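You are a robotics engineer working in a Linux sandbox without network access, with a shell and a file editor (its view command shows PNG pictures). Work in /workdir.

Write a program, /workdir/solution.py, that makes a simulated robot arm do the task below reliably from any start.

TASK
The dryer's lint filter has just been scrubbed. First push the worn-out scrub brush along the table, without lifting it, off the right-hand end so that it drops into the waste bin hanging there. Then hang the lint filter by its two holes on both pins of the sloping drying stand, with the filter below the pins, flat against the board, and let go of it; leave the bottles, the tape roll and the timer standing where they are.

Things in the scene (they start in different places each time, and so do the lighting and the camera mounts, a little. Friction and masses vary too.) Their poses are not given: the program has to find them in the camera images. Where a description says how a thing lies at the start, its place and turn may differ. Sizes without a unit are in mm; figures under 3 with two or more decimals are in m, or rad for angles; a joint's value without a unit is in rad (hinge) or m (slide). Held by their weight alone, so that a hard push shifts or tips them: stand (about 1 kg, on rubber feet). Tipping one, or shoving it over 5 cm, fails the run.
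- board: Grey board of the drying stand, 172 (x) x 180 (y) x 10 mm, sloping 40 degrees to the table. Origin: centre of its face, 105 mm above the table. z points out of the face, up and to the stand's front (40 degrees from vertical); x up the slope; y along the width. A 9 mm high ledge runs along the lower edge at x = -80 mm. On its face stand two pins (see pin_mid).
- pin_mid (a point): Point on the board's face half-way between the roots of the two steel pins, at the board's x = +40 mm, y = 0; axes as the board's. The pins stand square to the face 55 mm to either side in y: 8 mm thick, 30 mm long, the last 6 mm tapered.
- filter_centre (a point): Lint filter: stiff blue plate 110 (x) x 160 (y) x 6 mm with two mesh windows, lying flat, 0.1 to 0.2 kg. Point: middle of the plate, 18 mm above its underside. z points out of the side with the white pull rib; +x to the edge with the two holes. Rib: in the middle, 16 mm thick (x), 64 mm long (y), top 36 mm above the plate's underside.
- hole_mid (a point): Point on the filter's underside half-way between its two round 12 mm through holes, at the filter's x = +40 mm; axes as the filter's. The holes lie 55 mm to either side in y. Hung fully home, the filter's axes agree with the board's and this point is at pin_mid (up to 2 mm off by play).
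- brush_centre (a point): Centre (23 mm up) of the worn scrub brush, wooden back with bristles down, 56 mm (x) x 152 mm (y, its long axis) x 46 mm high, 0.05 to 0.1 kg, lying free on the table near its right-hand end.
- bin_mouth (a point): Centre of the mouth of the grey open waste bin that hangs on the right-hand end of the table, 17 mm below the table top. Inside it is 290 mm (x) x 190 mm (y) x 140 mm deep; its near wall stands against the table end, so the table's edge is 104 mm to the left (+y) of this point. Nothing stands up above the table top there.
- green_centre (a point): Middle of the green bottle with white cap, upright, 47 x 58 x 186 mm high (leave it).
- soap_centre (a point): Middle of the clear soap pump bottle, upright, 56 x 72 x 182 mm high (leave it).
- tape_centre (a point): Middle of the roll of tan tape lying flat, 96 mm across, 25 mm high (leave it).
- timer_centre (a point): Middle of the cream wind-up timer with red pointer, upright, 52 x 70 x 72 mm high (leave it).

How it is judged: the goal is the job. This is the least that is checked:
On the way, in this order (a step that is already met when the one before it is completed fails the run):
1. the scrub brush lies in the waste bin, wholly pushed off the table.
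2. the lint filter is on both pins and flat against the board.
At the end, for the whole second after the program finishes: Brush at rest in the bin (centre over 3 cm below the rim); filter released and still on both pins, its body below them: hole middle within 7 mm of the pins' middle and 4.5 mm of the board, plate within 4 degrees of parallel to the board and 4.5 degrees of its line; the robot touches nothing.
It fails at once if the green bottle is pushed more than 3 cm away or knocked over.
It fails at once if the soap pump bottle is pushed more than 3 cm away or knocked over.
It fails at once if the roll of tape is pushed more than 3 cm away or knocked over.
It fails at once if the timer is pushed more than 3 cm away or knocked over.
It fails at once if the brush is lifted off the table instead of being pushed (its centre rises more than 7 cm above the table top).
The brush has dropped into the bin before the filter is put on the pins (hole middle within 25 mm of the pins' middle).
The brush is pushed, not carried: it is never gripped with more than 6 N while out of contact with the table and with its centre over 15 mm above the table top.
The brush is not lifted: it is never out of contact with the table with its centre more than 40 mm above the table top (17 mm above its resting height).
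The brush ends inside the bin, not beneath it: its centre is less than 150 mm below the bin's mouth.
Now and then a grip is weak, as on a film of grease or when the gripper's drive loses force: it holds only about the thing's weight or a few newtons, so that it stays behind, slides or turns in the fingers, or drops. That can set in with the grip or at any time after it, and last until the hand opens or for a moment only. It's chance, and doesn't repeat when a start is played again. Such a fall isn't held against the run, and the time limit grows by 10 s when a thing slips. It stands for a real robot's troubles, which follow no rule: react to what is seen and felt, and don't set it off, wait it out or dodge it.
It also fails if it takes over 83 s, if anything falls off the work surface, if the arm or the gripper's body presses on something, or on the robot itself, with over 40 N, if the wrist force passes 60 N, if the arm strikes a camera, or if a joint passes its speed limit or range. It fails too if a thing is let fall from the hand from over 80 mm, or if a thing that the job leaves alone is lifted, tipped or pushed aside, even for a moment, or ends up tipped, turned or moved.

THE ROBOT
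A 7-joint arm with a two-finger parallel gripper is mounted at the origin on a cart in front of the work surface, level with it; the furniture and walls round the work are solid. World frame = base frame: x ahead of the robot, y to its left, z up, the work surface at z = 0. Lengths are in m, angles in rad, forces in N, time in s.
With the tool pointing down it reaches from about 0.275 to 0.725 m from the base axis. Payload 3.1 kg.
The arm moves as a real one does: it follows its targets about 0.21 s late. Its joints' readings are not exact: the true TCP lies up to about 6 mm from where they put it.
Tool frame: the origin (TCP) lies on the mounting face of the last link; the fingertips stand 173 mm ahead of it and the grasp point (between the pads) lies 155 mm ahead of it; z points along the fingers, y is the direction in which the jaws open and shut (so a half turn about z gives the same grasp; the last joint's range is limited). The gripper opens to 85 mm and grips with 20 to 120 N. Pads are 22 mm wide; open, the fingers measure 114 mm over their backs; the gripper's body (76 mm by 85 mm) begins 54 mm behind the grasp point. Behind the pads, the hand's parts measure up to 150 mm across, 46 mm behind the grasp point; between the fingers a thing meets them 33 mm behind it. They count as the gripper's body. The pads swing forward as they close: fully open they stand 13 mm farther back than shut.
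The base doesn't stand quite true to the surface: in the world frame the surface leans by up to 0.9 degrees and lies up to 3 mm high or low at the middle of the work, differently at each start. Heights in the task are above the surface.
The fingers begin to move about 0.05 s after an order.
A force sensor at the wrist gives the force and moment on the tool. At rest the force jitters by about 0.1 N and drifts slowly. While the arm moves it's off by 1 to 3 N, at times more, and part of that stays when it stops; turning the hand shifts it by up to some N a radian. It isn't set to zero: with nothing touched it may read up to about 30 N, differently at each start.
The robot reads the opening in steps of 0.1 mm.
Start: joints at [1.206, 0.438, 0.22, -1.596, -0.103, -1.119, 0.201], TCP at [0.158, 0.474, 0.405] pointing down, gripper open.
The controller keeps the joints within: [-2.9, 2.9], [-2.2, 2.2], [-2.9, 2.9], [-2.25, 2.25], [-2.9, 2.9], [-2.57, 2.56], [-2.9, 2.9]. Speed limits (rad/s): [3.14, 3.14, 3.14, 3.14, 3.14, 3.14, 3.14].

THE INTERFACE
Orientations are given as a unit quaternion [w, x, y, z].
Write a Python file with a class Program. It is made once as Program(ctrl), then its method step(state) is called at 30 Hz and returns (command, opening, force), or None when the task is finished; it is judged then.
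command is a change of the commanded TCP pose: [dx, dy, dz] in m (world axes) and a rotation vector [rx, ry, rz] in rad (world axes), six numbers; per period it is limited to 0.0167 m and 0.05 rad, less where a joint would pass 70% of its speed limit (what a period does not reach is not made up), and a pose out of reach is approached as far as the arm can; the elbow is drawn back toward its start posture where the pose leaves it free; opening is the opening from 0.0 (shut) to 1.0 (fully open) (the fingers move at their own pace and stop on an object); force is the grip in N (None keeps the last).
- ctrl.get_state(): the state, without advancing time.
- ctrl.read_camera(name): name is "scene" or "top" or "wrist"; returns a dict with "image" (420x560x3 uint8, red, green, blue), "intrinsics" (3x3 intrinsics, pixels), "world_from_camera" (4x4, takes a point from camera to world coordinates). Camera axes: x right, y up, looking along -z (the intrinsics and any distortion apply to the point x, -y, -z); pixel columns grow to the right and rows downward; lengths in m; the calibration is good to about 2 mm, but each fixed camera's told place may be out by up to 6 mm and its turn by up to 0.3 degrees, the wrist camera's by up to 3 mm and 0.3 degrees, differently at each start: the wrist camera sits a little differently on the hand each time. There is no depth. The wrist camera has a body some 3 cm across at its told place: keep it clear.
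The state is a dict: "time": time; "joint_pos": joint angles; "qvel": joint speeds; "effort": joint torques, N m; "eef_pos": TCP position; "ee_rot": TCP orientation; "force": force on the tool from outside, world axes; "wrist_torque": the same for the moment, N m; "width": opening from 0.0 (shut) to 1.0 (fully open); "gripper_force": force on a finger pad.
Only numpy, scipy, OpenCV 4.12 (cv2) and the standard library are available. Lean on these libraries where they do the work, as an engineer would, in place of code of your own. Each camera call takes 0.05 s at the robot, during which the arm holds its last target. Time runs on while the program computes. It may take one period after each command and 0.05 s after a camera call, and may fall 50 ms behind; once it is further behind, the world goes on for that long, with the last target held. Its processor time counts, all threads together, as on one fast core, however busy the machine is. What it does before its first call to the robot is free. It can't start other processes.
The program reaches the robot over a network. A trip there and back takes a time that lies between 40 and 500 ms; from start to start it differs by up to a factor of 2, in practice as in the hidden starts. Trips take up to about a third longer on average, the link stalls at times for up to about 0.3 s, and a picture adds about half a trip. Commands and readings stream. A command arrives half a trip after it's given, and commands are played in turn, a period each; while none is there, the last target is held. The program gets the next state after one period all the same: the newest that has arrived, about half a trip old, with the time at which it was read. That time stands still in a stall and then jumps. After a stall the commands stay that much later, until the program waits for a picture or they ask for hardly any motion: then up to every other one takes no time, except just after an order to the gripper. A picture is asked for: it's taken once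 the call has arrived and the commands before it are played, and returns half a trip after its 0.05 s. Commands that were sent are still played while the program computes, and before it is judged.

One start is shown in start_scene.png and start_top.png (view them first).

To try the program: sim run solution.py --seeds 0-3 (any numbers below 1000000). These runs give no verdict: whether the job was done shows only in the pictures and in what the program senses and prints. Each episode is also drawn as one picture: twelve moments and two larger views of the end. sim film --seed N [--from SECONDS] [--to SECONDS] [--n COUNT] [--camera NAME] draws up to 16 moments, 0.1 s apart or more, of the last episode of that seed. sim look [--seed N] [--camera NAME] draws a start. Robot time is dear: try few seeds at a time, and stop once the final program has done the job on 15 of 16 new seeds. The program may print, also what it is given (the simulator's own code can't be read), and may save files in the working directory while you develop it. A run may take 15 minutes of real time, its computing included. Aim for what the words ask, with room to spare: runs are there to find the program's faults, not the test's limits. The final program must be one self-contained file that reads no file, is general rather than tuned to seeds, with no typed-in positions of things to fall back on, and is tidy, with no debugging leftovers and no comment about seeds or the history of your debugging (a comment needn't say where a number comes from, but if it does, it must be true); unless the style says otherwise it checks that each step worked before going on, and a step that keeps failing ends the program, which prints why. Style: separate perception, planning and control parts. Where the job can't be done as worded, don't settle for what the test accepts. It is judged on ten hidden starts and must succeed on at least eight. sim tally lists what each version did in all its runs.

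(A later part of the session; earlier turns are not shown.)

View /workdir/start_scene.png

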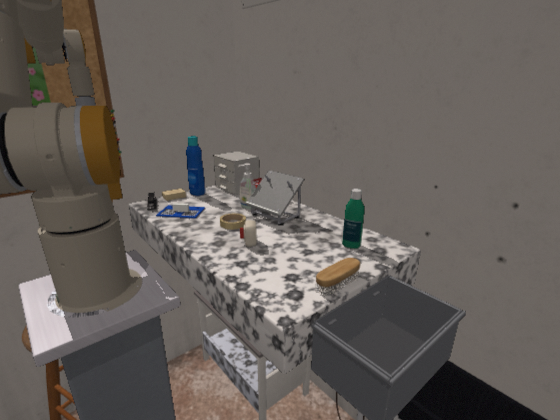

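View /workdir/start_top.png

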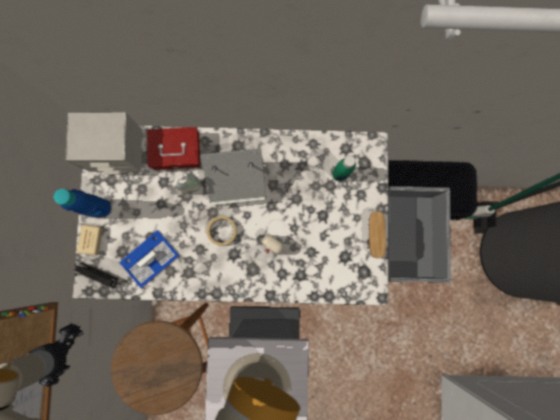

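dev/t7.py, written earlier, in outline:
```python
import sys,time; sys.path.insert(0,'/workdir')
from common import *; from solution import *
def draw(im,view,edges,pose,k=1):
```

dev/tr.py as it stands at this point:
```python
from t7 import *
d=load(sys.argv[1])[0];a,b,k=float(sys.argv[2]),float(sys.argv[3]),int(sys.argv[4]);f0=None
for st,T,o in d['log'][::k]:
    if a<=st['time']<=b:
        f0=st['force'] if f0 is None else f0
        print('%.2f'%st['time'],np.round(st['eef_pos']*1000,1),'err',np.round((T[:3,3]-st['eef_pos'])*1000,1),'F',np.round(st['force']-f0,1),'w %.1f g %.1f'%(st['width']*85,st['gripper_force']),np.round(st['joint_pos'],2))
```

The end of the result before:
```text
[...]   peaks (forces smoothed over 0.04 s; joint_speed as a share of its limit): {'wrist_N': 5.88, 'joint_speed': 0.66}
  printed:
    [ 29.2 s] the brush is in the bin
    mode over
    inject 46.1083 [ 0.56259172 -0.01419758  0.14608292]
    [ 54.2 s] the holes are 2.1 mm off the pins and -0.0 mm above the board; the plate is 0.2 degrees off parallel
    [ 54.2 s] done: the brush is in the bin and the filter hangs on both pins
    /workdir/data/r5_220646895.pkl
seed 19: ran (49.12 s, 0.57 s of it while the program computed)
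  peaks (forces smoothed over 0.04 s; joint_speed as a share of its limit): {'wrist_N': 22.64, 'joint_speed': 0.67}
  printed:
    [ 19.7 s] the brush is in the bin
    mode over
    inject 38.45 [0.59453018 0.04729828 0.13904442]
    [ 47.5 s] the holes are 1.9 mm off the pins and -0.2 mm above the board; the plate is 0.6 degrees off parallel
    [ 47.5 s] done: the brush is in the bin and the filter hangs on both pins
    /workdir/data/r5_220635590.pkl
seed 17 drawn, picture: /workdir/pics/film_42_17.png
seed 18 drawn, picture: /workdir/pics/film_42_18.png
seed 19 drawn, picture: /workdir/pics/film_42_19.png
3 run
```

```bash
cd /workdir/dev; cat > chk.py <<'E'
from t7 import *
import glob,os
ims=[]
for fn in sorted(glob.glob('/workdir/data/'+sys.argv[1])):
    d=pickle.load(open(fn,'rb'));L=[l[0] for l in d['log']];t=np.array([s['time'] for s in L]);Q=np.array([s['joint_pos'] for s in L]);W=np.abs([s['qvel'] for s in L]);F=np.array([s['force'] for s in L]);F=np.linalg.norm(F-F[0],axis=1)
    tb=[m[0] for m in d['msgs'] if 'in the bin' in m[1]][:1]or[99]
    i=np.unravel_index(W.argmax(),W.shape)
    print(os.path.basename(fn),'T %.0f'%t[-1],'q4 %.2f@%.0f'%(Q[:,3].min(),t[Q[:,3].argmin()]),'q7 %.2f %.2f'%(Q[:,6].min(),Q[:,6].max()),'v %.2f j%d@%.0f'%(W.max()/3.14,i[1]+1,t[i[0]]),'F %.1f@%.1f'%(F.max(),t[F.argmax()]),'Fpush %.1f'%F[t<tb[0]].max())
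    if d.get('end'):
        a,b=d['pics'][0]['image'],d['end'][0]['image'];g=lambda x:cv2.cvtColor(x,cv2.COLOR_RGB2GRAY)
        o=np.dstack([g(a),g(b),g(b)]);ims.append(cv2.resize(np.hstack([o[110:320,60:470],b[110:320,60:470]]),None,fx=1.2,fy=1.2,interpolation=cv2.INTER_CUBIC))
grid(ims,2)
E
python3 chk.py 'r[345]_*'; python3 tr.py r5_220635590.pkl 38 46 6
```

View /workdir/dev/m.png

```text
r3_219244348.pkl T 39 q4 -2.04@30 q7 -1.57 1.20 v 0.44 j7@8 F 24.8@25.1 Fpush 3.3
r3_219253518.pkl T 43 q4 -2.03@33 q7 -0.54 2.40 v 0.44 j7@8 F 13.2@40.2 Fpush 4.1
r3_219258808.pkl T 50 q4 -2.13@39 q7 -1.35 1.56 v 0.43 j7@8 F 33.0@35.2 Fpush 3.4
r3_219259757.pkl T 43 q4 -2.12@31 q7 -1.34 1.31 v 0.42 j7@8 F 10.5@40.4 Fpush 3.2
r4_219439915.pkl T 60 q4 -2.20@38 q7 -1.71 2.71 v 0.68 j6@38 F 10.9@47.8 Fpush 3.3
r4_219450218.pkl T 56 q4 -2.18@46 q7 -1.07 2.50 v 0.51 j7@34 F 8.8@53.1 Fpush 3.8
r4_219543352.pkl T 35 q4 -1.70@30 q7 -0.69 1.37 v 0.51 j7@27 F 4.1@10.0 Fpush 4.1
r4_219589873.pkl T 56 q4 -2.01@47 q7 -1.55 2.21 v 0.62 j7@38 F 20.7@43.4 Fpush 3.9
r5_220627068.pkl T 53 q4 -2.15@31 q7 -1.78 1.62 v 0.61 j7@32 F 7.5@37.9 Fpush 3.4
r5_220635590.pkl T 47 q4 -2.20@22 q7 -1.00 1.10 v 0.67 j1@22 F 22.8@31.6 Fpush 3.4
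r5_220646895.pkl T 54 q4 -2.21@14 q7 -0.26 2.67 v 0.66 j1@31 F 21.7@38.5 Fpush 4.6
38.01 [471.   48.7 304.8] err [ 16.1  31.4 -13.7] F [0. 0. 0.] w 15.2 g 32.0 [ 0.76  0.81 -0.58 -1.95  0.09  0.05 -0.94]
38.23 [479.5  66.  297.2] err [10.9 19.8 -8. ] F [-0.7  1.3 -0.7] w 15.2 g 32.0 [ 0.78  0.85 -0.58 -1.91  0.12  0.03 -0.93]
38.42 [486.9  79.5 292.6] err [ 3.5  6.3 -3.3] F [ 0.3  1.6 -0.5] w 15.2 g 32.0 [ 0.81  0.88 -0.59 -1.87  0.13  0.01 -0.91]
38.63 [489.8  84.8 290.8] err [ 0.6  1.  -1.6] F [ 0.1  1.2 -0.5] w 15.2 g 32.0 [ 0.81  0.89 -0.59 -1.86  0.14 -0.01 -0.91]
39.21 [490.5  85.8 290.6] err [ 0.4 -0.4 -0.5] F [-0.4  1.  -0. ] w 23.0 g 0.4 [ 0.82  0.89 -0.6  -1.85  0.14 -0.01 -0.91]
39.42 [490.6  85.9 290.6] err [ 3.4 -2.5  4.4] F [ 0.6  1.4 -0.1] w 14.8 g 40.0 [ 0.82  0.89 -0.6  -1.85  0.14 -0.01 -0.91]
39.62 [491.1  86.4 290.9] err [ 3.2 -3.2  4.5] F [-0.2  1.4 -1. ] w 14.8 g 39.8 [ 0.82  0.89 -0.59 -1.85  0.14 -0.01 -0.92]
39.82 [493.5  83.5 296. ] err [ 0.7 -0.3 -0.6] F [ 0.3  0.9 -0.2] w 14.8 g 39.8 [ 0.81  0.88 -0.59 -1.84  0.14 -0.02 -0.92]
40.01 [494.1  83.2 296.6] err [ 0.1 -0.  -1.2] F [ 0.2  1.3 -0.8] w 14.8 g 39.8 [ 0.8   0.88 -0.59 -1.84  0.14 -0.02 -0.92]
40.22 [494.4  83.1 296.8] err [-0.1  0.1 -1.4] F [-0.1  1.3 -0.7] w 14.8 g 39.8 [ 0.8   0.88 -0.59 -1.84  0.14 -0.02 -0.92]
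40.42 [494.5  83.2 296.9] err [-0.1 -0.  -0.6] F [ 0.1  1.3 -0.6] w 14.8 g 39.8 [ 0.8   0.87 -0.59 -1.84  0.14 -0.02 -0.93]
40.61 [494.5  83.2 296.9] err [-0.2 -0.  -1.5] F [ 0.1  1.2 -0.8] w 14.8 g 39.8 [ 0.8   0.87 -0.59 -1.84  0.14 -0.02 -0.93]
40.81 [494.5  83.3 296.9] err [-0.3 -0.1 -1.5] F [ 0.   1.2 -0.9] w 14.8 g 39.8 [ 0.8   0.87 -0.59 -1.84  0.14 -0.02 -0.93]
41.02 [494.5  83.3 296.8] err [-0.2 -0.2 -1.4] F [ 0.1  1.2 -0.7] w 14.8 g 39.8 [ 0.8   0.87 -0.59 -1.84  0.14 -0.02 -0.93]
41.21 [494.5  83.3 296.8] err [-0.2 -0.1 -1.4] F [ 0.1  1.3 -0.9] w 14.8 g 39.8 [ 0.8   0.87 -0.59 -1.84  0.14 -0.02 -0.93]
41.42 [494.4  83.3 295.9] err [-0.1 -0.1 -0.5] F [ 0.2  1.2 -0.7] w 14.8 g 39.7 [ 0.8   0.88 -0.59 -1.84  0.14 -0.02 -0.93]
41.61 [494.2  83.1 295.5] err [ 0.1  0.  -0.2] F [ 0.2  1.5 -0.3] w 14.8 g 39.7 [ 0.8   0.88 -0.59 -1.84  0.14 -0.02 -0.93]
41.82 [494.1  83.1 295.3] err [ 1.4 -0.2 -2.5] F [ 0.2  1.4 -0.5] w 14.8 g 39.7 [ 0.8   0.88 -0.59 -1.84  0.14 -0.02 -0.93]
42.00 [494.3  83.2 294.9] err [ 2.8 -0.7 -5.3] F [ 0.2  1.3 -0.6] w 14.8 g 39.8 [ 0.8   0.88 -0.59 -1.84  0.14 -0.02 -0.93]
42.22 [495.4  82.8 292. ] err [ 3.3 -0.7 -5.6] F [-0.2  1.8 -0.4] w 14.8 g 39.8 [ 0.8   0.89 -0.59 -1.84  0.15 -0.01 -0.93]
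42.41 [496.7  82.5 289. ] err [ 3.5 -0.8 -5.7] F [-2.3  2.4 -1.4] w 14.8 g 40.3 [ 0.8   0.9  -0.59 -1.84  0.15 -0.   -0.93]
42.62 [498.5  82.1 285.9] err [ 3.3 -0.9 -5.8] F [-2.9  2.7 -1.2] w 14.8 g 40.4 [ 0.79  0.91 -0.59 -1.84  0.16  0.01 -0.94]
42.79 [499.9  81.8 283.4] err [ 3.3 -0.9 -6.4] F [-2.9  2.8 -1.8] w 14.8 g 40.4 [ 0.79  0.91 -0.58 -1.84  0.16  0.02 -0.94]
43.00 [501.6  81.3 280.1] err [ 3.2 -0.9 -6.4] F [-2.8  2.7 -2.1] w 14.8 g 40.5 [ 0.79  0.92 -0.58 -1.83  0.17  0.03 -0.94]
43.19 [503.1  81.  277.1] err [ 3.3 -0.9 -6.5] F [-2.7  2.6 -2. ] w 14.8 g 40.5 [ 0.78  0.93 -0.58 -1.83  0.17  0.04 -0.94]
43.40 [504.7  80.5 273.8] err [ 3.2 -0.9 -6.4] F [-3.   2.7 -2.1] w 14.8 g 40.5 [ 0.78  0.94 -0.58 -1.83  0.18  0.05 -0.95]
43.62 [506.4  80.1 270.4] err [ 3.  -0.9 -6. ] F [-3.3  2.6 -2.1] w 14.8 g 40.5 [ 0.78  0.95 -0.58 -1.83  0.19  0.06 -0.95]
43.79 [507.9  79.6 267.9] err [ 1.8 -0.4 -4.2] F [-3.   2.1 -0.6] w 14.8 g 39.7 [ 0.77  0.96 -0.58 -1.82  0.2   0.07 -0.96]
44.02 [509.7  79.1 265.3] err [-0.8  0.2  0.6] F [-4.1  1.3  3.6] w 14.8 g 38.0 [ 0.77  0.97 -0.58 -1.82  0.21  0.08 -0.97]
44.22 [510.1  79.2 264.5] err [-1.7  0.2  2.6] F [-2.9  1.5  3.6] w 14.8 g 38.3 [ 0.77  0.97 -0.57 -1.82  0.21  0.08 -0.97]
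44.41 [509.8  79.2 264.2] err [-1.3  0.2  2.9] F [-3.4  2.8  6. ] w 14.8 g 37.8 [ 0.77  0.97 -0.57 -1.82  0.21  0.08 -0.98]
44.88 [508.1  79.  266. ] err [0.3 0.4 1.1] F [-2.6  3.4 -1. ] w 14.8 g 39.4 [ 0.77  0.96 -0.57 -1.82  0.22  0.07 -0.98]
45.08 [508.8  79.  266.8] err [-0.3  0.4  0.3] F [0.4 1.3 0.5] w 30.5 g 0.5 [ 0.77  0.96 -0.57 -1.82  0.22  0.07 -0.99]
45.28 [508.9  78.8 267.3] err [-0.5  0.6 -0.1] F [0.1 1.3 1.1] w 42.0 g 0.0 [ 0.77  0.96 -0.58 -1.82  0.23  0.07 -0.99]
45.48 [508.5  79.2 267.1] err [-2.6  0.9  3.5] F [0.2 1.1 1. ] w 42.0 g 0.0 [ 0.77  0.96 -0.58 -1.82  0.23  0.06 -0.99]
45.68 [508.4  79.6 267.1] err [-13.2   3.6  18.6] F [0.4 1.3 0.7] w 42.0 g 0.0 [ 0.77  0.96 -0.58 -1.81  0.23  0.06 -0.99]
45.88 [506.1  81.8 273.9] err [-20.9   4.2  25.7] F [1.2 1.7 1. ] w 42.0 g 0.0 [ 0.78  0.94 -0.58 -1.82  0.23  0.05 -0.99]
```

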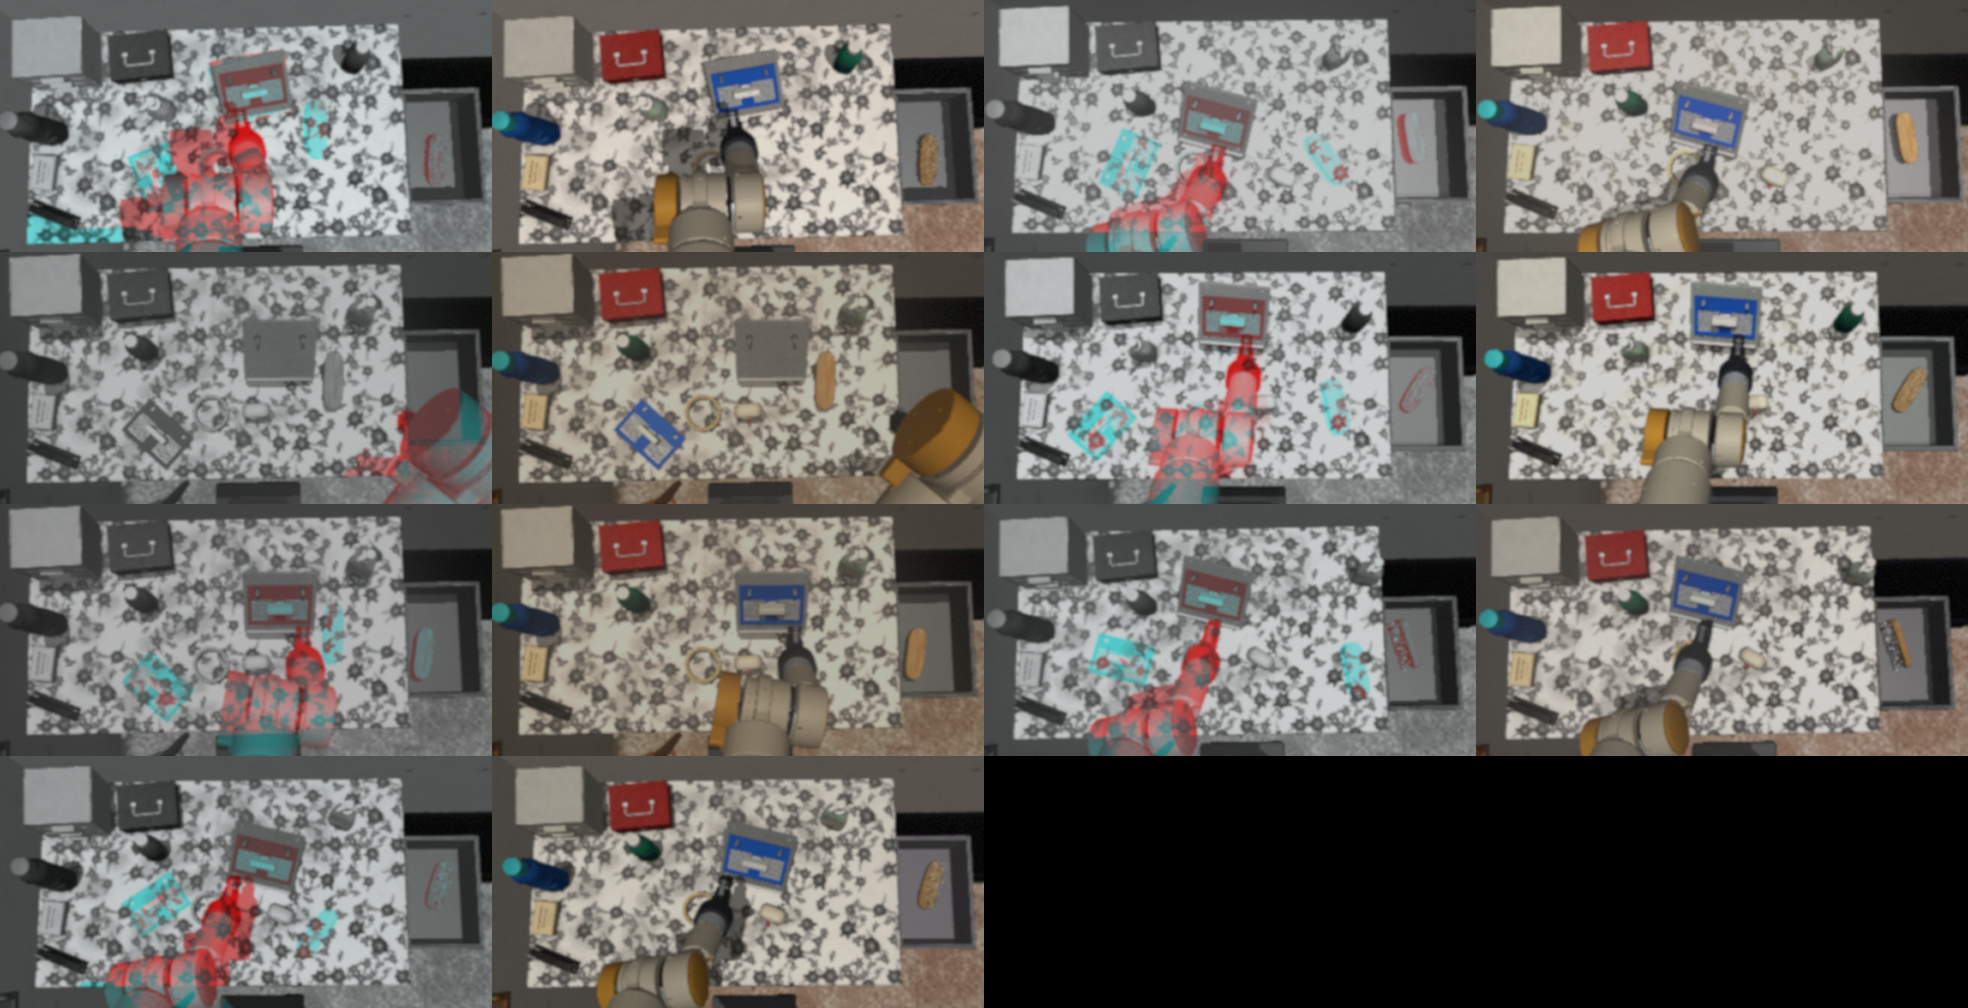

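```bash
cd /workdir/dev; python3 tr.py r5_220635590.pkl 31.1 32.7 1 | cut -c1-110;  python3 tr.py r3_219258808.pkl 34.9 35.9 1| cut -c1-110; python3 tr.py r5_220635590.pkl 19.5 27 6; python3 - <<'E'
from t7 import *
import glob
def hand(st): return make_pose(st['eef_pos'],Rotation.from_quat(st['ee_rot'],scalar_first=True).as_rotvec())
ims=[]
for d in load('r[345]_*'):
    for p in d['pics']:
        if p['name']=='wrist' and p['st']['gripper_force']>20:
            v=View(p,.016);h=hand(p['st']);F=find=first_found(*[track_filter(v,h@np.linalg.inv(hand_on_rib(s))) for s in (1,-1)]);t=p['st']['time']
            L=[l[0] for l in d['log'] if t-.6<l[0]['time']<t+.3];f=np.array([l['force'] for l in L]);print(np.round(relative(h,F)[:3,3]*1000,1),np.round(F[2,3]*1000,1),np.abs(f-f[0]).max(0).round(1),round(f[-1,2]-f[0,2],1));ims.append(cv2.resize(p['image'][200:340,220:380],None,fx=3,fy=3,interpolation=cv2.INTER_CUBIC));break
grid(ims,4)
E
```

View /workdir/dev/m.png

```text
31.32 [463.3 310.  188.4] err [-1.  -2.3 -1.2] F [0. 0. 0.] w 15.2 g 42.4 [ 0.61  0.88  0.14 -1.57 -0.21 -0.69
31.35 [463.4 310.  188.4] err [-1.  -2.3 -0.5] F [-0.  -0.   0.3] w 15.2 g 42.5 [ 0.61  0.88  0.14 -1.57 -0.21
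31.38 [463.4 310.  188.4] err [-1.  -2.3  1. ] F [-0.3 -0.2  0.7] w 15.2 g 42.5 [ 0.61  0.88  0.14 -1.57 -0.21
31.42 [463.4 310.  188.4] err [-1.1 -2.3  3.2] F [-0.2 -0.1  0.9] w 15.2 g 42.5 [ 0.61  0.88  0.14 -1.57 -0.21
31.45 [463.4 310.  188.4] err [-1.2 -2.3  6. ] F [-0.4  0.   1.1] w 15.2 g 42.5 [ 0.61  0.88  0.14 -1.57 -0.21
31.47 [463.4 310.  188.4] err [-1.3 -2.2  9.3] F [-0.3 -0.2  1. ] w 15.2 g 42.5 [ 0.61  0.88  0.14 -1.57 -0.21
31.52 [463.4 310.  188.4] err [-1.4 -2.2 12.9] F [-0.4  0.   1.5] w 15.2 g 42.6 [ 0.61  0.88  0.14 -1.57 -0.21
31.55 [463.4 310.  188.4] err [-1.5 -2.2 16.5] F [-0.4 -0.1  1.8] w 15.2 g 42.6 [ 0.61  0.88  0.14 -1.57 -0.21
31.57 [463.4 310.  188.4] err [-1.6 -2.2 20.2] F [-0.4 -0.2  2.1] w 15.2 g 42.7 [ 0.61  0.88  0.14 -1.57 -0.21
31.62 [463.4 310.  188.4] err [-1.7 -2.1 23.8] F [-0.3 -0.6  3. ] w 15.2 g 42.8 [ 0.61  0.88  0.14 -1.57 -0.21
31.65 [463.4 310.  188.4] err [-1.9 -2.1 27.4] F [ 0.3 -1.1  1.5] w 15.2 g 42.7 [ 0.61  0.88  0.14 -1.57 -0.21
31.68 [463.4 310.  188.5] err [-2.  -2.  30.6] F [ 2.9 -1.5 -6.9] w 15.2 g 41.6 [ 0.61  0.88  0.14 -1.57 -0.21
31.72 [463.3 309.9 188.8] err [-1.9 -1.9 33.1] F [  4.2   0.3 -16. ] w 15.2 g 38.7 [ 0.61  0.88  0.14 -1.57 -0
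31.75 [462.8 309.8 189.7] err [-1.6 -1.8 34.5] F [  3.2   0.5 -22.3] w 15.0 g 39.1 [ 0.61  0.87  0.14 -1.57 -0
31.78 [462.2 309.7 191.1] err [-1.  -1.7 34.5] F [  2.4  -0.3 -22.7] w 15.0 g 39.1 [ 0.61  0.87  0.14 -1.57 -0
31.82 [461.9 309.6 193.3] err [-0.7 -1.6 33.1] F [  2.2  -0.1 -23.4] w 15.0 g 39.0 [ 0.61  0.87  0.14 -1.57 -0
31.85 [461.8 309.6 196.4] err [-0.6 -1.5 30.3] F [  2.    0.4 -23.2] w 15.0 g 39.0 [ 0.61  0.86  0.14 -1.57 -0
31.88 [462.1 309.5 200.1] err [-0.9 -1.5 26.7] F [  3.1   0.7 -22. ] w 15.0 g 39.0 [ 0.61  0.85  0.15 -1.57 -0
31.91 [462.3 309.6 203. ] err [-1.1 -1.5 23.8] F [  3.5   0.4 -21.9] w 15.0 g 39.0 [ 0.61  0.85  0.15 -1.57 -0
31.91 [462.3 309.6 203. ] err [-1.1 -1.5 23.8] F [  3.5   0.4 -21.9] w 15.0 g 39.0 [ 0.61  0.85  0.15 -1.57 -0
31.94 [462.3 309.5 206.9] err [-1.1 -1.5 19.9] F [  3.3   0.1 -21.6] w 15.0 g 39.0 [ 0.6   0.84  0.15 -1.57 -0
32.02 [461.9 309.6 214.8] err [-0.8 -1.6 12. ] F [  2.5   0.5 -21.5] w 15.0 g 39.0 [ 0.6   0.83  0.15 -1.57 -0
32.05 [461.8 309.7 217.7] err [-0.6 -1.7  9.1] F [  2.6   0.8 -21.4] w 15.0 g 39.0 [ 0.6   0.82  0.15 -1.57 -0
32.08 [461.7 309.6 219.5] err [-0.5 -1.6  7.3] F [  2.6   0.5 -21.2] w 15.0 g 39.0 [ 0.6   0.82  0.15 -1.57 -0
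32.12 [461.5 309.6 222. ] err [-0.3 -1.6  4.8] F [  2.7   0.  -21.6] w 15.0 g 39.0 [ 0.6   0.81  0.15 -1.57 -0
32.15 [461.4 309.6 223.5] err [-0.2 -1.6  3.3] F [  2.8   0.3 -21.5] w 15.0 g 39.0 [ 0.6   0.81  0.15 -1.57 -0
32.17 [461.3 309.5 224.3] err [-0.1 -1.5  2.5] F [  3.    0.1 -21.6] w 15.0 g 39.0 [ 0.6   0.81  0.15 -1.57 -0
32.22 [461.1 309.5 225.3] err [ 0.1 -1.5  1.5] F [  3.1   0.1 -21.5] w 15.0 g 39.0 [ 0.6   0.81  0.15 -1.57 -0
32.25 [461.  309.5 225.8] err [ 0.2 -1.4  1. ] F [  3.    0.2 -21.7] w 15.0 g 39.0 [ 0.6   0.8   0.15 -1.57 -0
32.28 [461.  309.4 226.1] err [ 0.2 -1.4  0.7] F [  2.8  -0.  -21.6] w 15.0 g 39.0 [ 0.6   0.8   0.16 -1.57 -0
32.31 [460.9 309.4 226.3] err [ 0.3 -1.4  0.5] F [  2.5  -0.1 -21.6] w 15.0 g 39.0 [ 0.6   0.8   0.16 -1.57 -0
32.34 [461.  309.5 226.5] err [ 0.2 -1.5  0.3] F [  2.7   0.2 -21.6] w 15.0 g 39.0 [ 0.6   0.8   0.16 -1.57 -0
32.65 [461.4 310.1 227.9] err [-0.2 -2.1 -0.4] F [  2.3   0.1 -21.8] w 15.0 g 39.0 [ 0.6   0.8   0.16 -1.57 -0
32.68 [461.4 310.2 227.9] err [-0.2 -2.2  0.8] F [  2.2   0.2 -21.9] w 15.0 g 39.0 [ 0.6   0.8   0.16 -1.57 -0
34.90 [430.6 315.7 189.8] err [-0.3  0.2 -2.1] F [0. 0. 0.] w 42.0 g 0.0 [ 0.55  0.81  0.27 -1.69 -0.29 -0.7  
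34.92 [430.7 315.7 189.8] err [-0.3  0.2 -2. ] F [-0.   0.1  0.1] w 42.0 g 0.0 [ 0.55  0.81  0.27 -1.69 -0.29 
34.96 [430.7 315.7 189.7] err [-0.4  0.2 -2. ] F [ 0.1  0.  -0.1] w 42.0 g 0.0 [ 0.55  0.81  0.27 -1.69 -0.29 
35.00 [430.7 315.7 189.6] err [-0.4  0.2 -1.9] F [-0.   0.1  0.2] w 42.0 g 0.0 [ 0.55  0.81  0.27 -1.69 -0.28 
35.03 [430.7 315.7 189.6] err [-0.4  0.2 -1.9] F [-0.  0.  0.] w 42.0 g 0.0 [ 0.55  0.81  0.27 -1.69 -0.28 -0.
35.06 [430.7 315.7 189.6] err [-0.4  0.2 -1.8] F [ 0.2 -0.1 -0. ] w 40.6 g 0.0 [ 0.55  0.82  0.27 -1.69 -0.28 
35.08 [430.7 315.7 189.5] err [-0.4  0.2 -1.8] F [0. 0. 0.] w 38.4 g 0.0 [ 0.55  0.82  0.27 -1.69 -0.28 -0.69 
35.13 [430.7 315.6 189.5] err [-0.4  0.3 -1.8] F [ 0.1 -0.  -0. ] w 30.0 g 0.0 [ 0.55  0.82  0.27 -1.69 -0.28 
35.17 [430.7 315.6 189.5] err [-0.4  0.3 -1.7] F [-0.1 -0.2  0.5] w 25.0 g 0.7 [ 0.55  0.82  0.27 -1.69 -0.28 
35.20 [430.8 315.6 189.5] err [-0.4  0.3 -1.8] F [-0.1 -0.3  0.3] w 20.1 g 0.0 [ 0.55  0.82  0.26 -1.69 -0.28 
35.23 [430.8 315.6 189.5] err [-0.5  0.3 -1.8] F [-3.9  1.  32.5] w 15.3 g 29.6 [ 0.55  0.82  0.26 -1.69 -0.28
35.27 [431.  315.8 189.9] err [-0.7  0.1 -2.1] F [ 1.7  1.  -0.9] w 15.2 g 39.1 [ 0.55  0.82  0.26 -1.69 -0.27
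35.30 [430.8 315.8 189.6] err [-0.5  0.1 -1.9] F [-1.   0.7 13.1] w 15.2 g 41.4 [ 0.56  0.82  0.26 -1.69 -0.27
35.33 [430.9 315.9 189.7] err [-0.6  0.  -2. ] F [0.6 0.6 0.4] w 15.2 g 39.4 [ 0.56  0.82  0.26 -1.69 -0.27 -0
35.36 [430.8 315.8 189.6] err [-0.5  0.1 -1.8] F [-0.1  0.3  2. ] w 15.2 g 39.6 [ 0.56  0.82  0.26 -1.69 -0.27
35.69 [430.9 315.8 189.6] err [-0.5  0.1 -1.5] F [-0.9 -0.2  6.3] w 15.2 g 40.1 [ 0.56  0.82  0.25 -1.68 -0.26
35.73 [430.8 315.8 189.6] err [-0.5  0.1 -0.7] F [-1.  -0.1  6.4] w 15.2 g 40.1 [ 0.56  0.82  0.25 -1.68 -0.26
35.77 [430.8 315.8 189.6] err [-0.5  0.1  0.8] F [-0.9 -0.1  6.4] w 15.2 g 40.2 [ 0.56  0.82  0.25 -1.68 -0.26
35.80 [430.8 315.8 189.6] err [-0.4  0.1  2.9] F [-0.9 -0.1  6.5] w 15.2 g 40.2 [ 0.56  0.82  0.25 -1.68 -0.26
35.83 [430.8 315.8 189.6] err [-0.3  0.1  5.8] F [-0.9 -0.1  6.3] w 15.2 g 40.2 [ 0.56  0.82  0.25 -1.68 -0.26
35.87 [430.8 315.8 189.6] err [-0.3  0.1  9.1] F [-0.7 -0.1  6.2] w 15.2 g 40.2 [ 0.56  0.82  0.25 -1.68 -0.26
35.89 [430.8 315.8 189.6] err [-0.2  0.1 12.6] F [-0.6 -0.2  5.4] w 15.2 g 40.2 [ 0.56  0.82  0.25 -1.68 -0.26
19.91 [ 515.1 -436.9  394.6] err [-5.4 14.2 -3.8] F [0. 0. 0.] w 70.0 g 0.0 [-0.8   0.84  0.44 -0.87 -0.33 -1.48  1.1 ]
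20.11 [ 512.6 -437.1  392. ] err [-11.6  58.   -1.9] F [-0.8  0.1 -0.7] w 43.5 g 0.0 [-0.8   0.84  0.44 -0.88 -0.33 -1.47  1.1 ]
20.29 [ 510.2 -421.4  390.4] err [-18.   86.7  -1.5] F [ 0.3  0.4 -0.5] w 42.0 g 0.0 [-0.8   0.79  0.43 -0.99 -0.31 -1.39  1.02]
20.51 [ 500.8 -382.5  392.2] err [-17.3  92.2  -5.1] F [ 1.2  0.8 -0.9] w 42.0 g 0.0 [-0.79  0.68  0.41 -1.21 -0.26 -1.23  0.84]
20.71 [ 492.5 -338.7  392. ] err [-17.6  92.7  -7.1] F [-1.3  0.  -0.5] w 42.0 g 0.0 [-0.77  0.57  0.4  -1.41 -0.23 -1.07  0.65]
20.91 [ 483.8 -294.3  390.7] err [-17.4  92.7  -8.6] F [ 0.2 -0.4  0.4] w 42.0 g 0.0 [-0.73  0.48  0.4  -1.59 -0.22 -0.92  0.46]
21.11 [ 475.3 -249.7  388.7] err [-17.3  92.3  -9.9] F [ 1.  -0.8  0.7] w 42.0 g 0.0 [-0.68  0.4   0.4  -1.75 -0.21 -0.78  0.29]
21.31 [ 466.8 -204.9  386. ] err [-17.   91.7 -10.9] F [ 0.3 -0.7 -0.1] w 42.0 g 0.0 [-0.61  0.33  0.4  -1.89 -0.23 -0.65  0.14]
21.50 [ 459.  -163.   383.2] err [-17.2  93.9 -12.3] F [ 0.6  0.1 -0.3] w 42.0 g 0.0 [-0.52  0.28  0.37 -2.01 -0.29 -0.52  0.04]
21.71 [ 450.8 -118.   379.7] err [-16.7  93.  -13.5] F [ 0.8  0.7 -0.3] w 42.0 g 0.0 [-0.37  0.24  0.3  -2.13 -0.43 -0.39  0.01]
21.90 [443.9 -76.6 378.9] err [-17.4  95.6 -17.8] F [0.7 0.2 0.8] w 42.0 g 0.0 [-0.12  0.25  0.11 -2.19 -0.63 -0.27  0.04]
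22.11 [435.5 -31.8 369.6] err [-15.3  89.4 -13.4] F [ 1.1  1.3 -0.3] w 42.0 g 0.0 [ 0.28  0.36 -0.26 -2.2  -0.86 -0.11  0.13]
22.30 [426.1   9.1 358. ] err [-6.8 53.8 -2.5] F [ 0.1  1.7 -0.9] w 42.0 g 0.0 [ 0.65  0.54 -0.59 -2.19 -0.86  0.05  0.08]
22.51 [420.8  47.4 355.6] err [-1.5 15.5 -0.1] F [-0.1  1.7 -0.5] w 42.0 g 0.0 [ 0.89  0.68 -0.76 -2.17 -0.74  0.12 -0.07]
22.71 [420.1  58.  358.1] err [-0.8  4.9 -2.6] F [ 0.5  1.9 -0.4] w 42.0 g 0.0 [ 0.94  0.7  -0.77 -2.16 -0.65  0.12 -0.17]
22.90 [419.8  57.  357.8] err [-0.5  5.9 -2.3] F [ 0.2  1.  -0.5] w 42.0 g 0.0 [ 0.95  0.7  -0.76 -2.15 -0.57  0.1  -0.25]
23.04 [419.8  57.1 357.8] err [-0.4  5.8 -2.3] F [ 0.   1.1 -0.4] w 42.0 g 0.0 [ 0.95  0.7  -0.75 -2.14 -0.52  0.08 -0.3 ]
23.31 [419.8  57.3 358.1] err [-0.4  4.3 -2. ] F [-0.1  1.1 -0.3] w 42.0 g 0.0 [ 0.95  0.69 -0.74 -2.13 -0.43  0.06 -0.38]
23.50 [420.2  58.5 358.9] err [-0.8  4.4 -3.4] F [-0.1  0.6 -0.2] w 42.0 g 0.0 [ 0.95  0.69 -0.73 -2.12 -0.38  0.05 -0.43]
23.71 [420.1  64.2 358.7] err [-0.7 -1.3 -3.2] F [ 0.4  1.2 -0.5] w 42.0 g 0.0 [ 0.97  0.69 -0.73 -2.11 -0.32  0.04 -0.48]
23.91 [419.9  65.8 356.9] err [-0.5 -2.9 -1.4] F [ 0.2  0.6 -0.3] w 42.0 g 0.0 [ 0.98  0.7  -0.73 -2.1  -0.27  0.03 -0.53]
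24.48 [419.9  64.3 357.5] err [-0.4 -0.2 -1.6] F [ 0.2  0.8 -0.4] w 42.0 g 0.0 [ 0.98  0.7  -0.73 -2.08 -0.18  0.01 -0.62]
24.68 [419.8  64.8 357. ] err [ 5.9 42.  12.3] F [ 0.4  0.8 -0.3] w 42.0 g 0.0 [ 0.98  0.7  -0.73 -2.08 -0.17  0.01 -0.63]
24.88 [419.6  74.8 356.3] err [18.3 97.1 28.8] F [ 0.3 -1.4 -0.3] w 42.0 g 0.0 [ 0.98  0.68 -0.7  -2.05 -0.16 -0.08 -0.64]
25.03 [426.  112.4 363.9] err [ 25.8 123.9  30.6] F [-0.8 -0.   0.6] w 42.0 g 0.0 [ 0.94  0.6  -0.57 -1.94 -0.16 -0.32 -0.65]
25.27 [441.1 184.7 381.2] err [18.1 83.8 15.6] F [ 0.9  3.9 -0.5] w 42.0 g 0.0 [ 0.81  0.54 -0.32 -1.71 -0.09 -0.72 -0.68]
25.48 [448.7 229.6 392.7] err [10.6 39.1  4.1] F [-0.5  1.3 -0.5] w 42.0 g 0.0 [ 0.73  0.55 -0.17 -1.55 -0.03 -0.96 -0.69]
25.67 [456.5 264.4 395.7] err [2.8 4.3 1.1] F [ 0.2  1.5 -0.1] w 42.0 g 0.0 [ 0.68  0.58 -0.06 -1.42  0.01 -1.11 -0.68]
25.84 [457.5 270.7 396.8] err [ 1.8 -2.  -0. ] F [0.1 0.6 0.2] w 42.0 g 0.0 [ 0.65  0.59 -0.02 -1.4   0.01 -1.15 -0.67]
26.39 [460.  271.  398.3] err [-0.3  4.8 -1.5] F [ 0.2  0.6 -0.4] w 42.0 g 0.0 [ 0.62  0.57  0.03 -1.4  -0.02 -1.16 -0.65]
26.60 [460.  271.1 398.4] err [ 1.6 36.  -1.6] F [-0.   0.5 -0.4] w 42.0 g 0.0 [ 0.61  0.57  0.03 -1.41 -0.02 -1.16 -0.65]
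26.79 [461.7 281.2 400.7] err [ -0.   27.  -10.5] F [ 0.8 -0.   0.9] w 42.0 g 0.0 [ 0.62  0.58  0.05 -1.39 -0.05 -1.17 -0.61]
27.00 [461.9 305.7 398.2] err [ -0.2   2.5 -55.4] F [ 0.5  1.4 -0.3] w 42.0 g 0.0 [ 0.64  0.6   0.08 -1.36 -0.07 -1.17 -0.56]
[ -0.2  -2.4 188.5] -2.7 [ 3.2  1.3 24.1] 5.4
[  1.4   0.7 188. ] 0.8 [2.  1.4 8.3] 8.3
[ -0.1  -3.1 189.4] 0.4 [ 4.2  1.  32.6] 2.2
[ -0.5  -0.6 190.4] -7.8 [1.8 1.6 6.3] 5.7
[  0.5  -0.9 188. ] -4.5 [0.5 1.3 1.3] 0.4
[  1.7  -3.5 187.4] 0.3 [0.8 1.6 4.2] 4.2
[  0.6  -1.  187.9] -0.6 [2.1 1.3 5.5] 5.5
[ -0.1  -2.8 188.2] 3.5 [0.7 1.3 6.6] 6.6
[ -3.8  -4.3 189.9] -1.3 [2.4 1.4 8.6] 8.1
[  0.5  -0.1 187.8] 1.5 [ 2.9  1.1 21.4] 5.1
```

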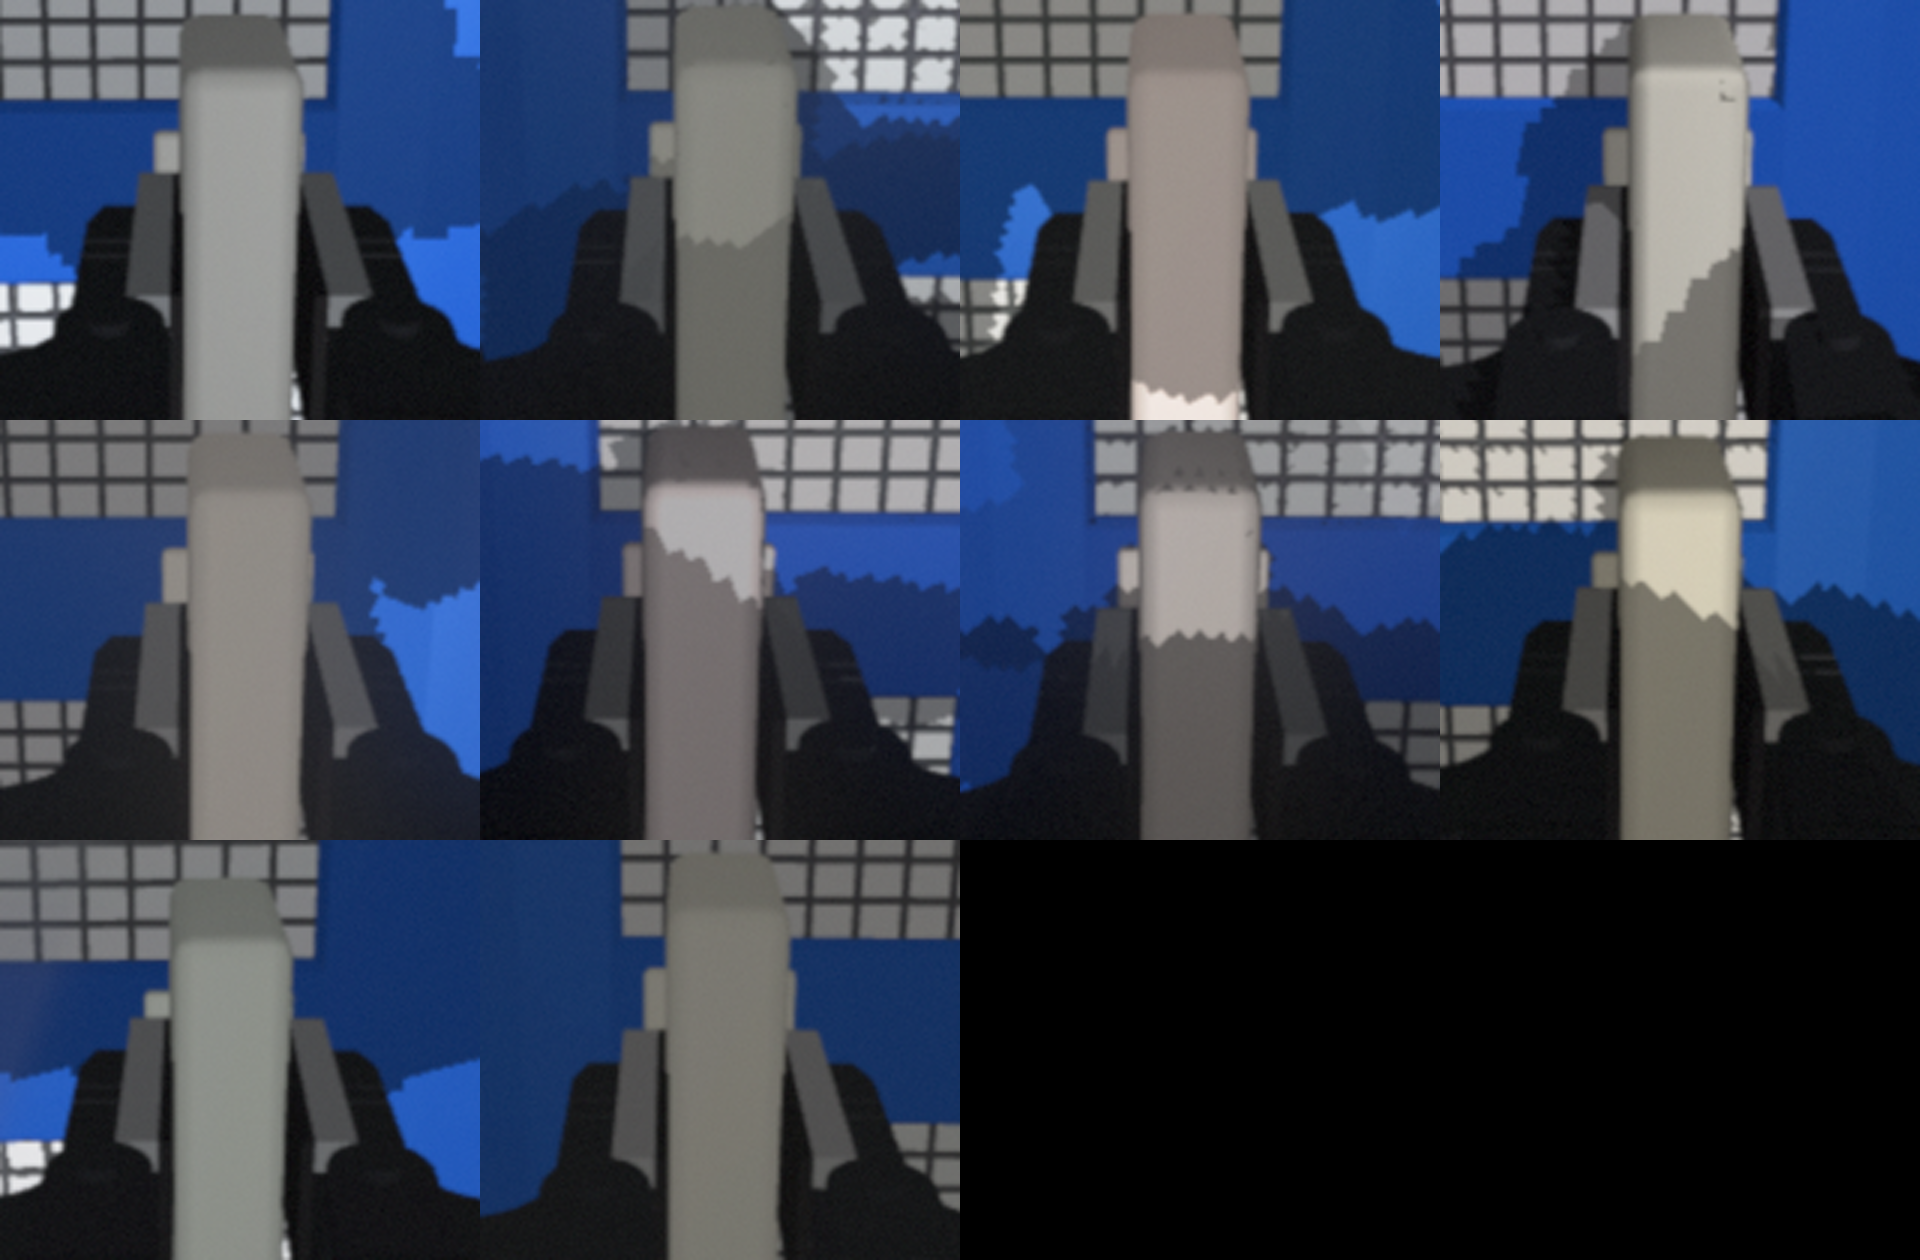

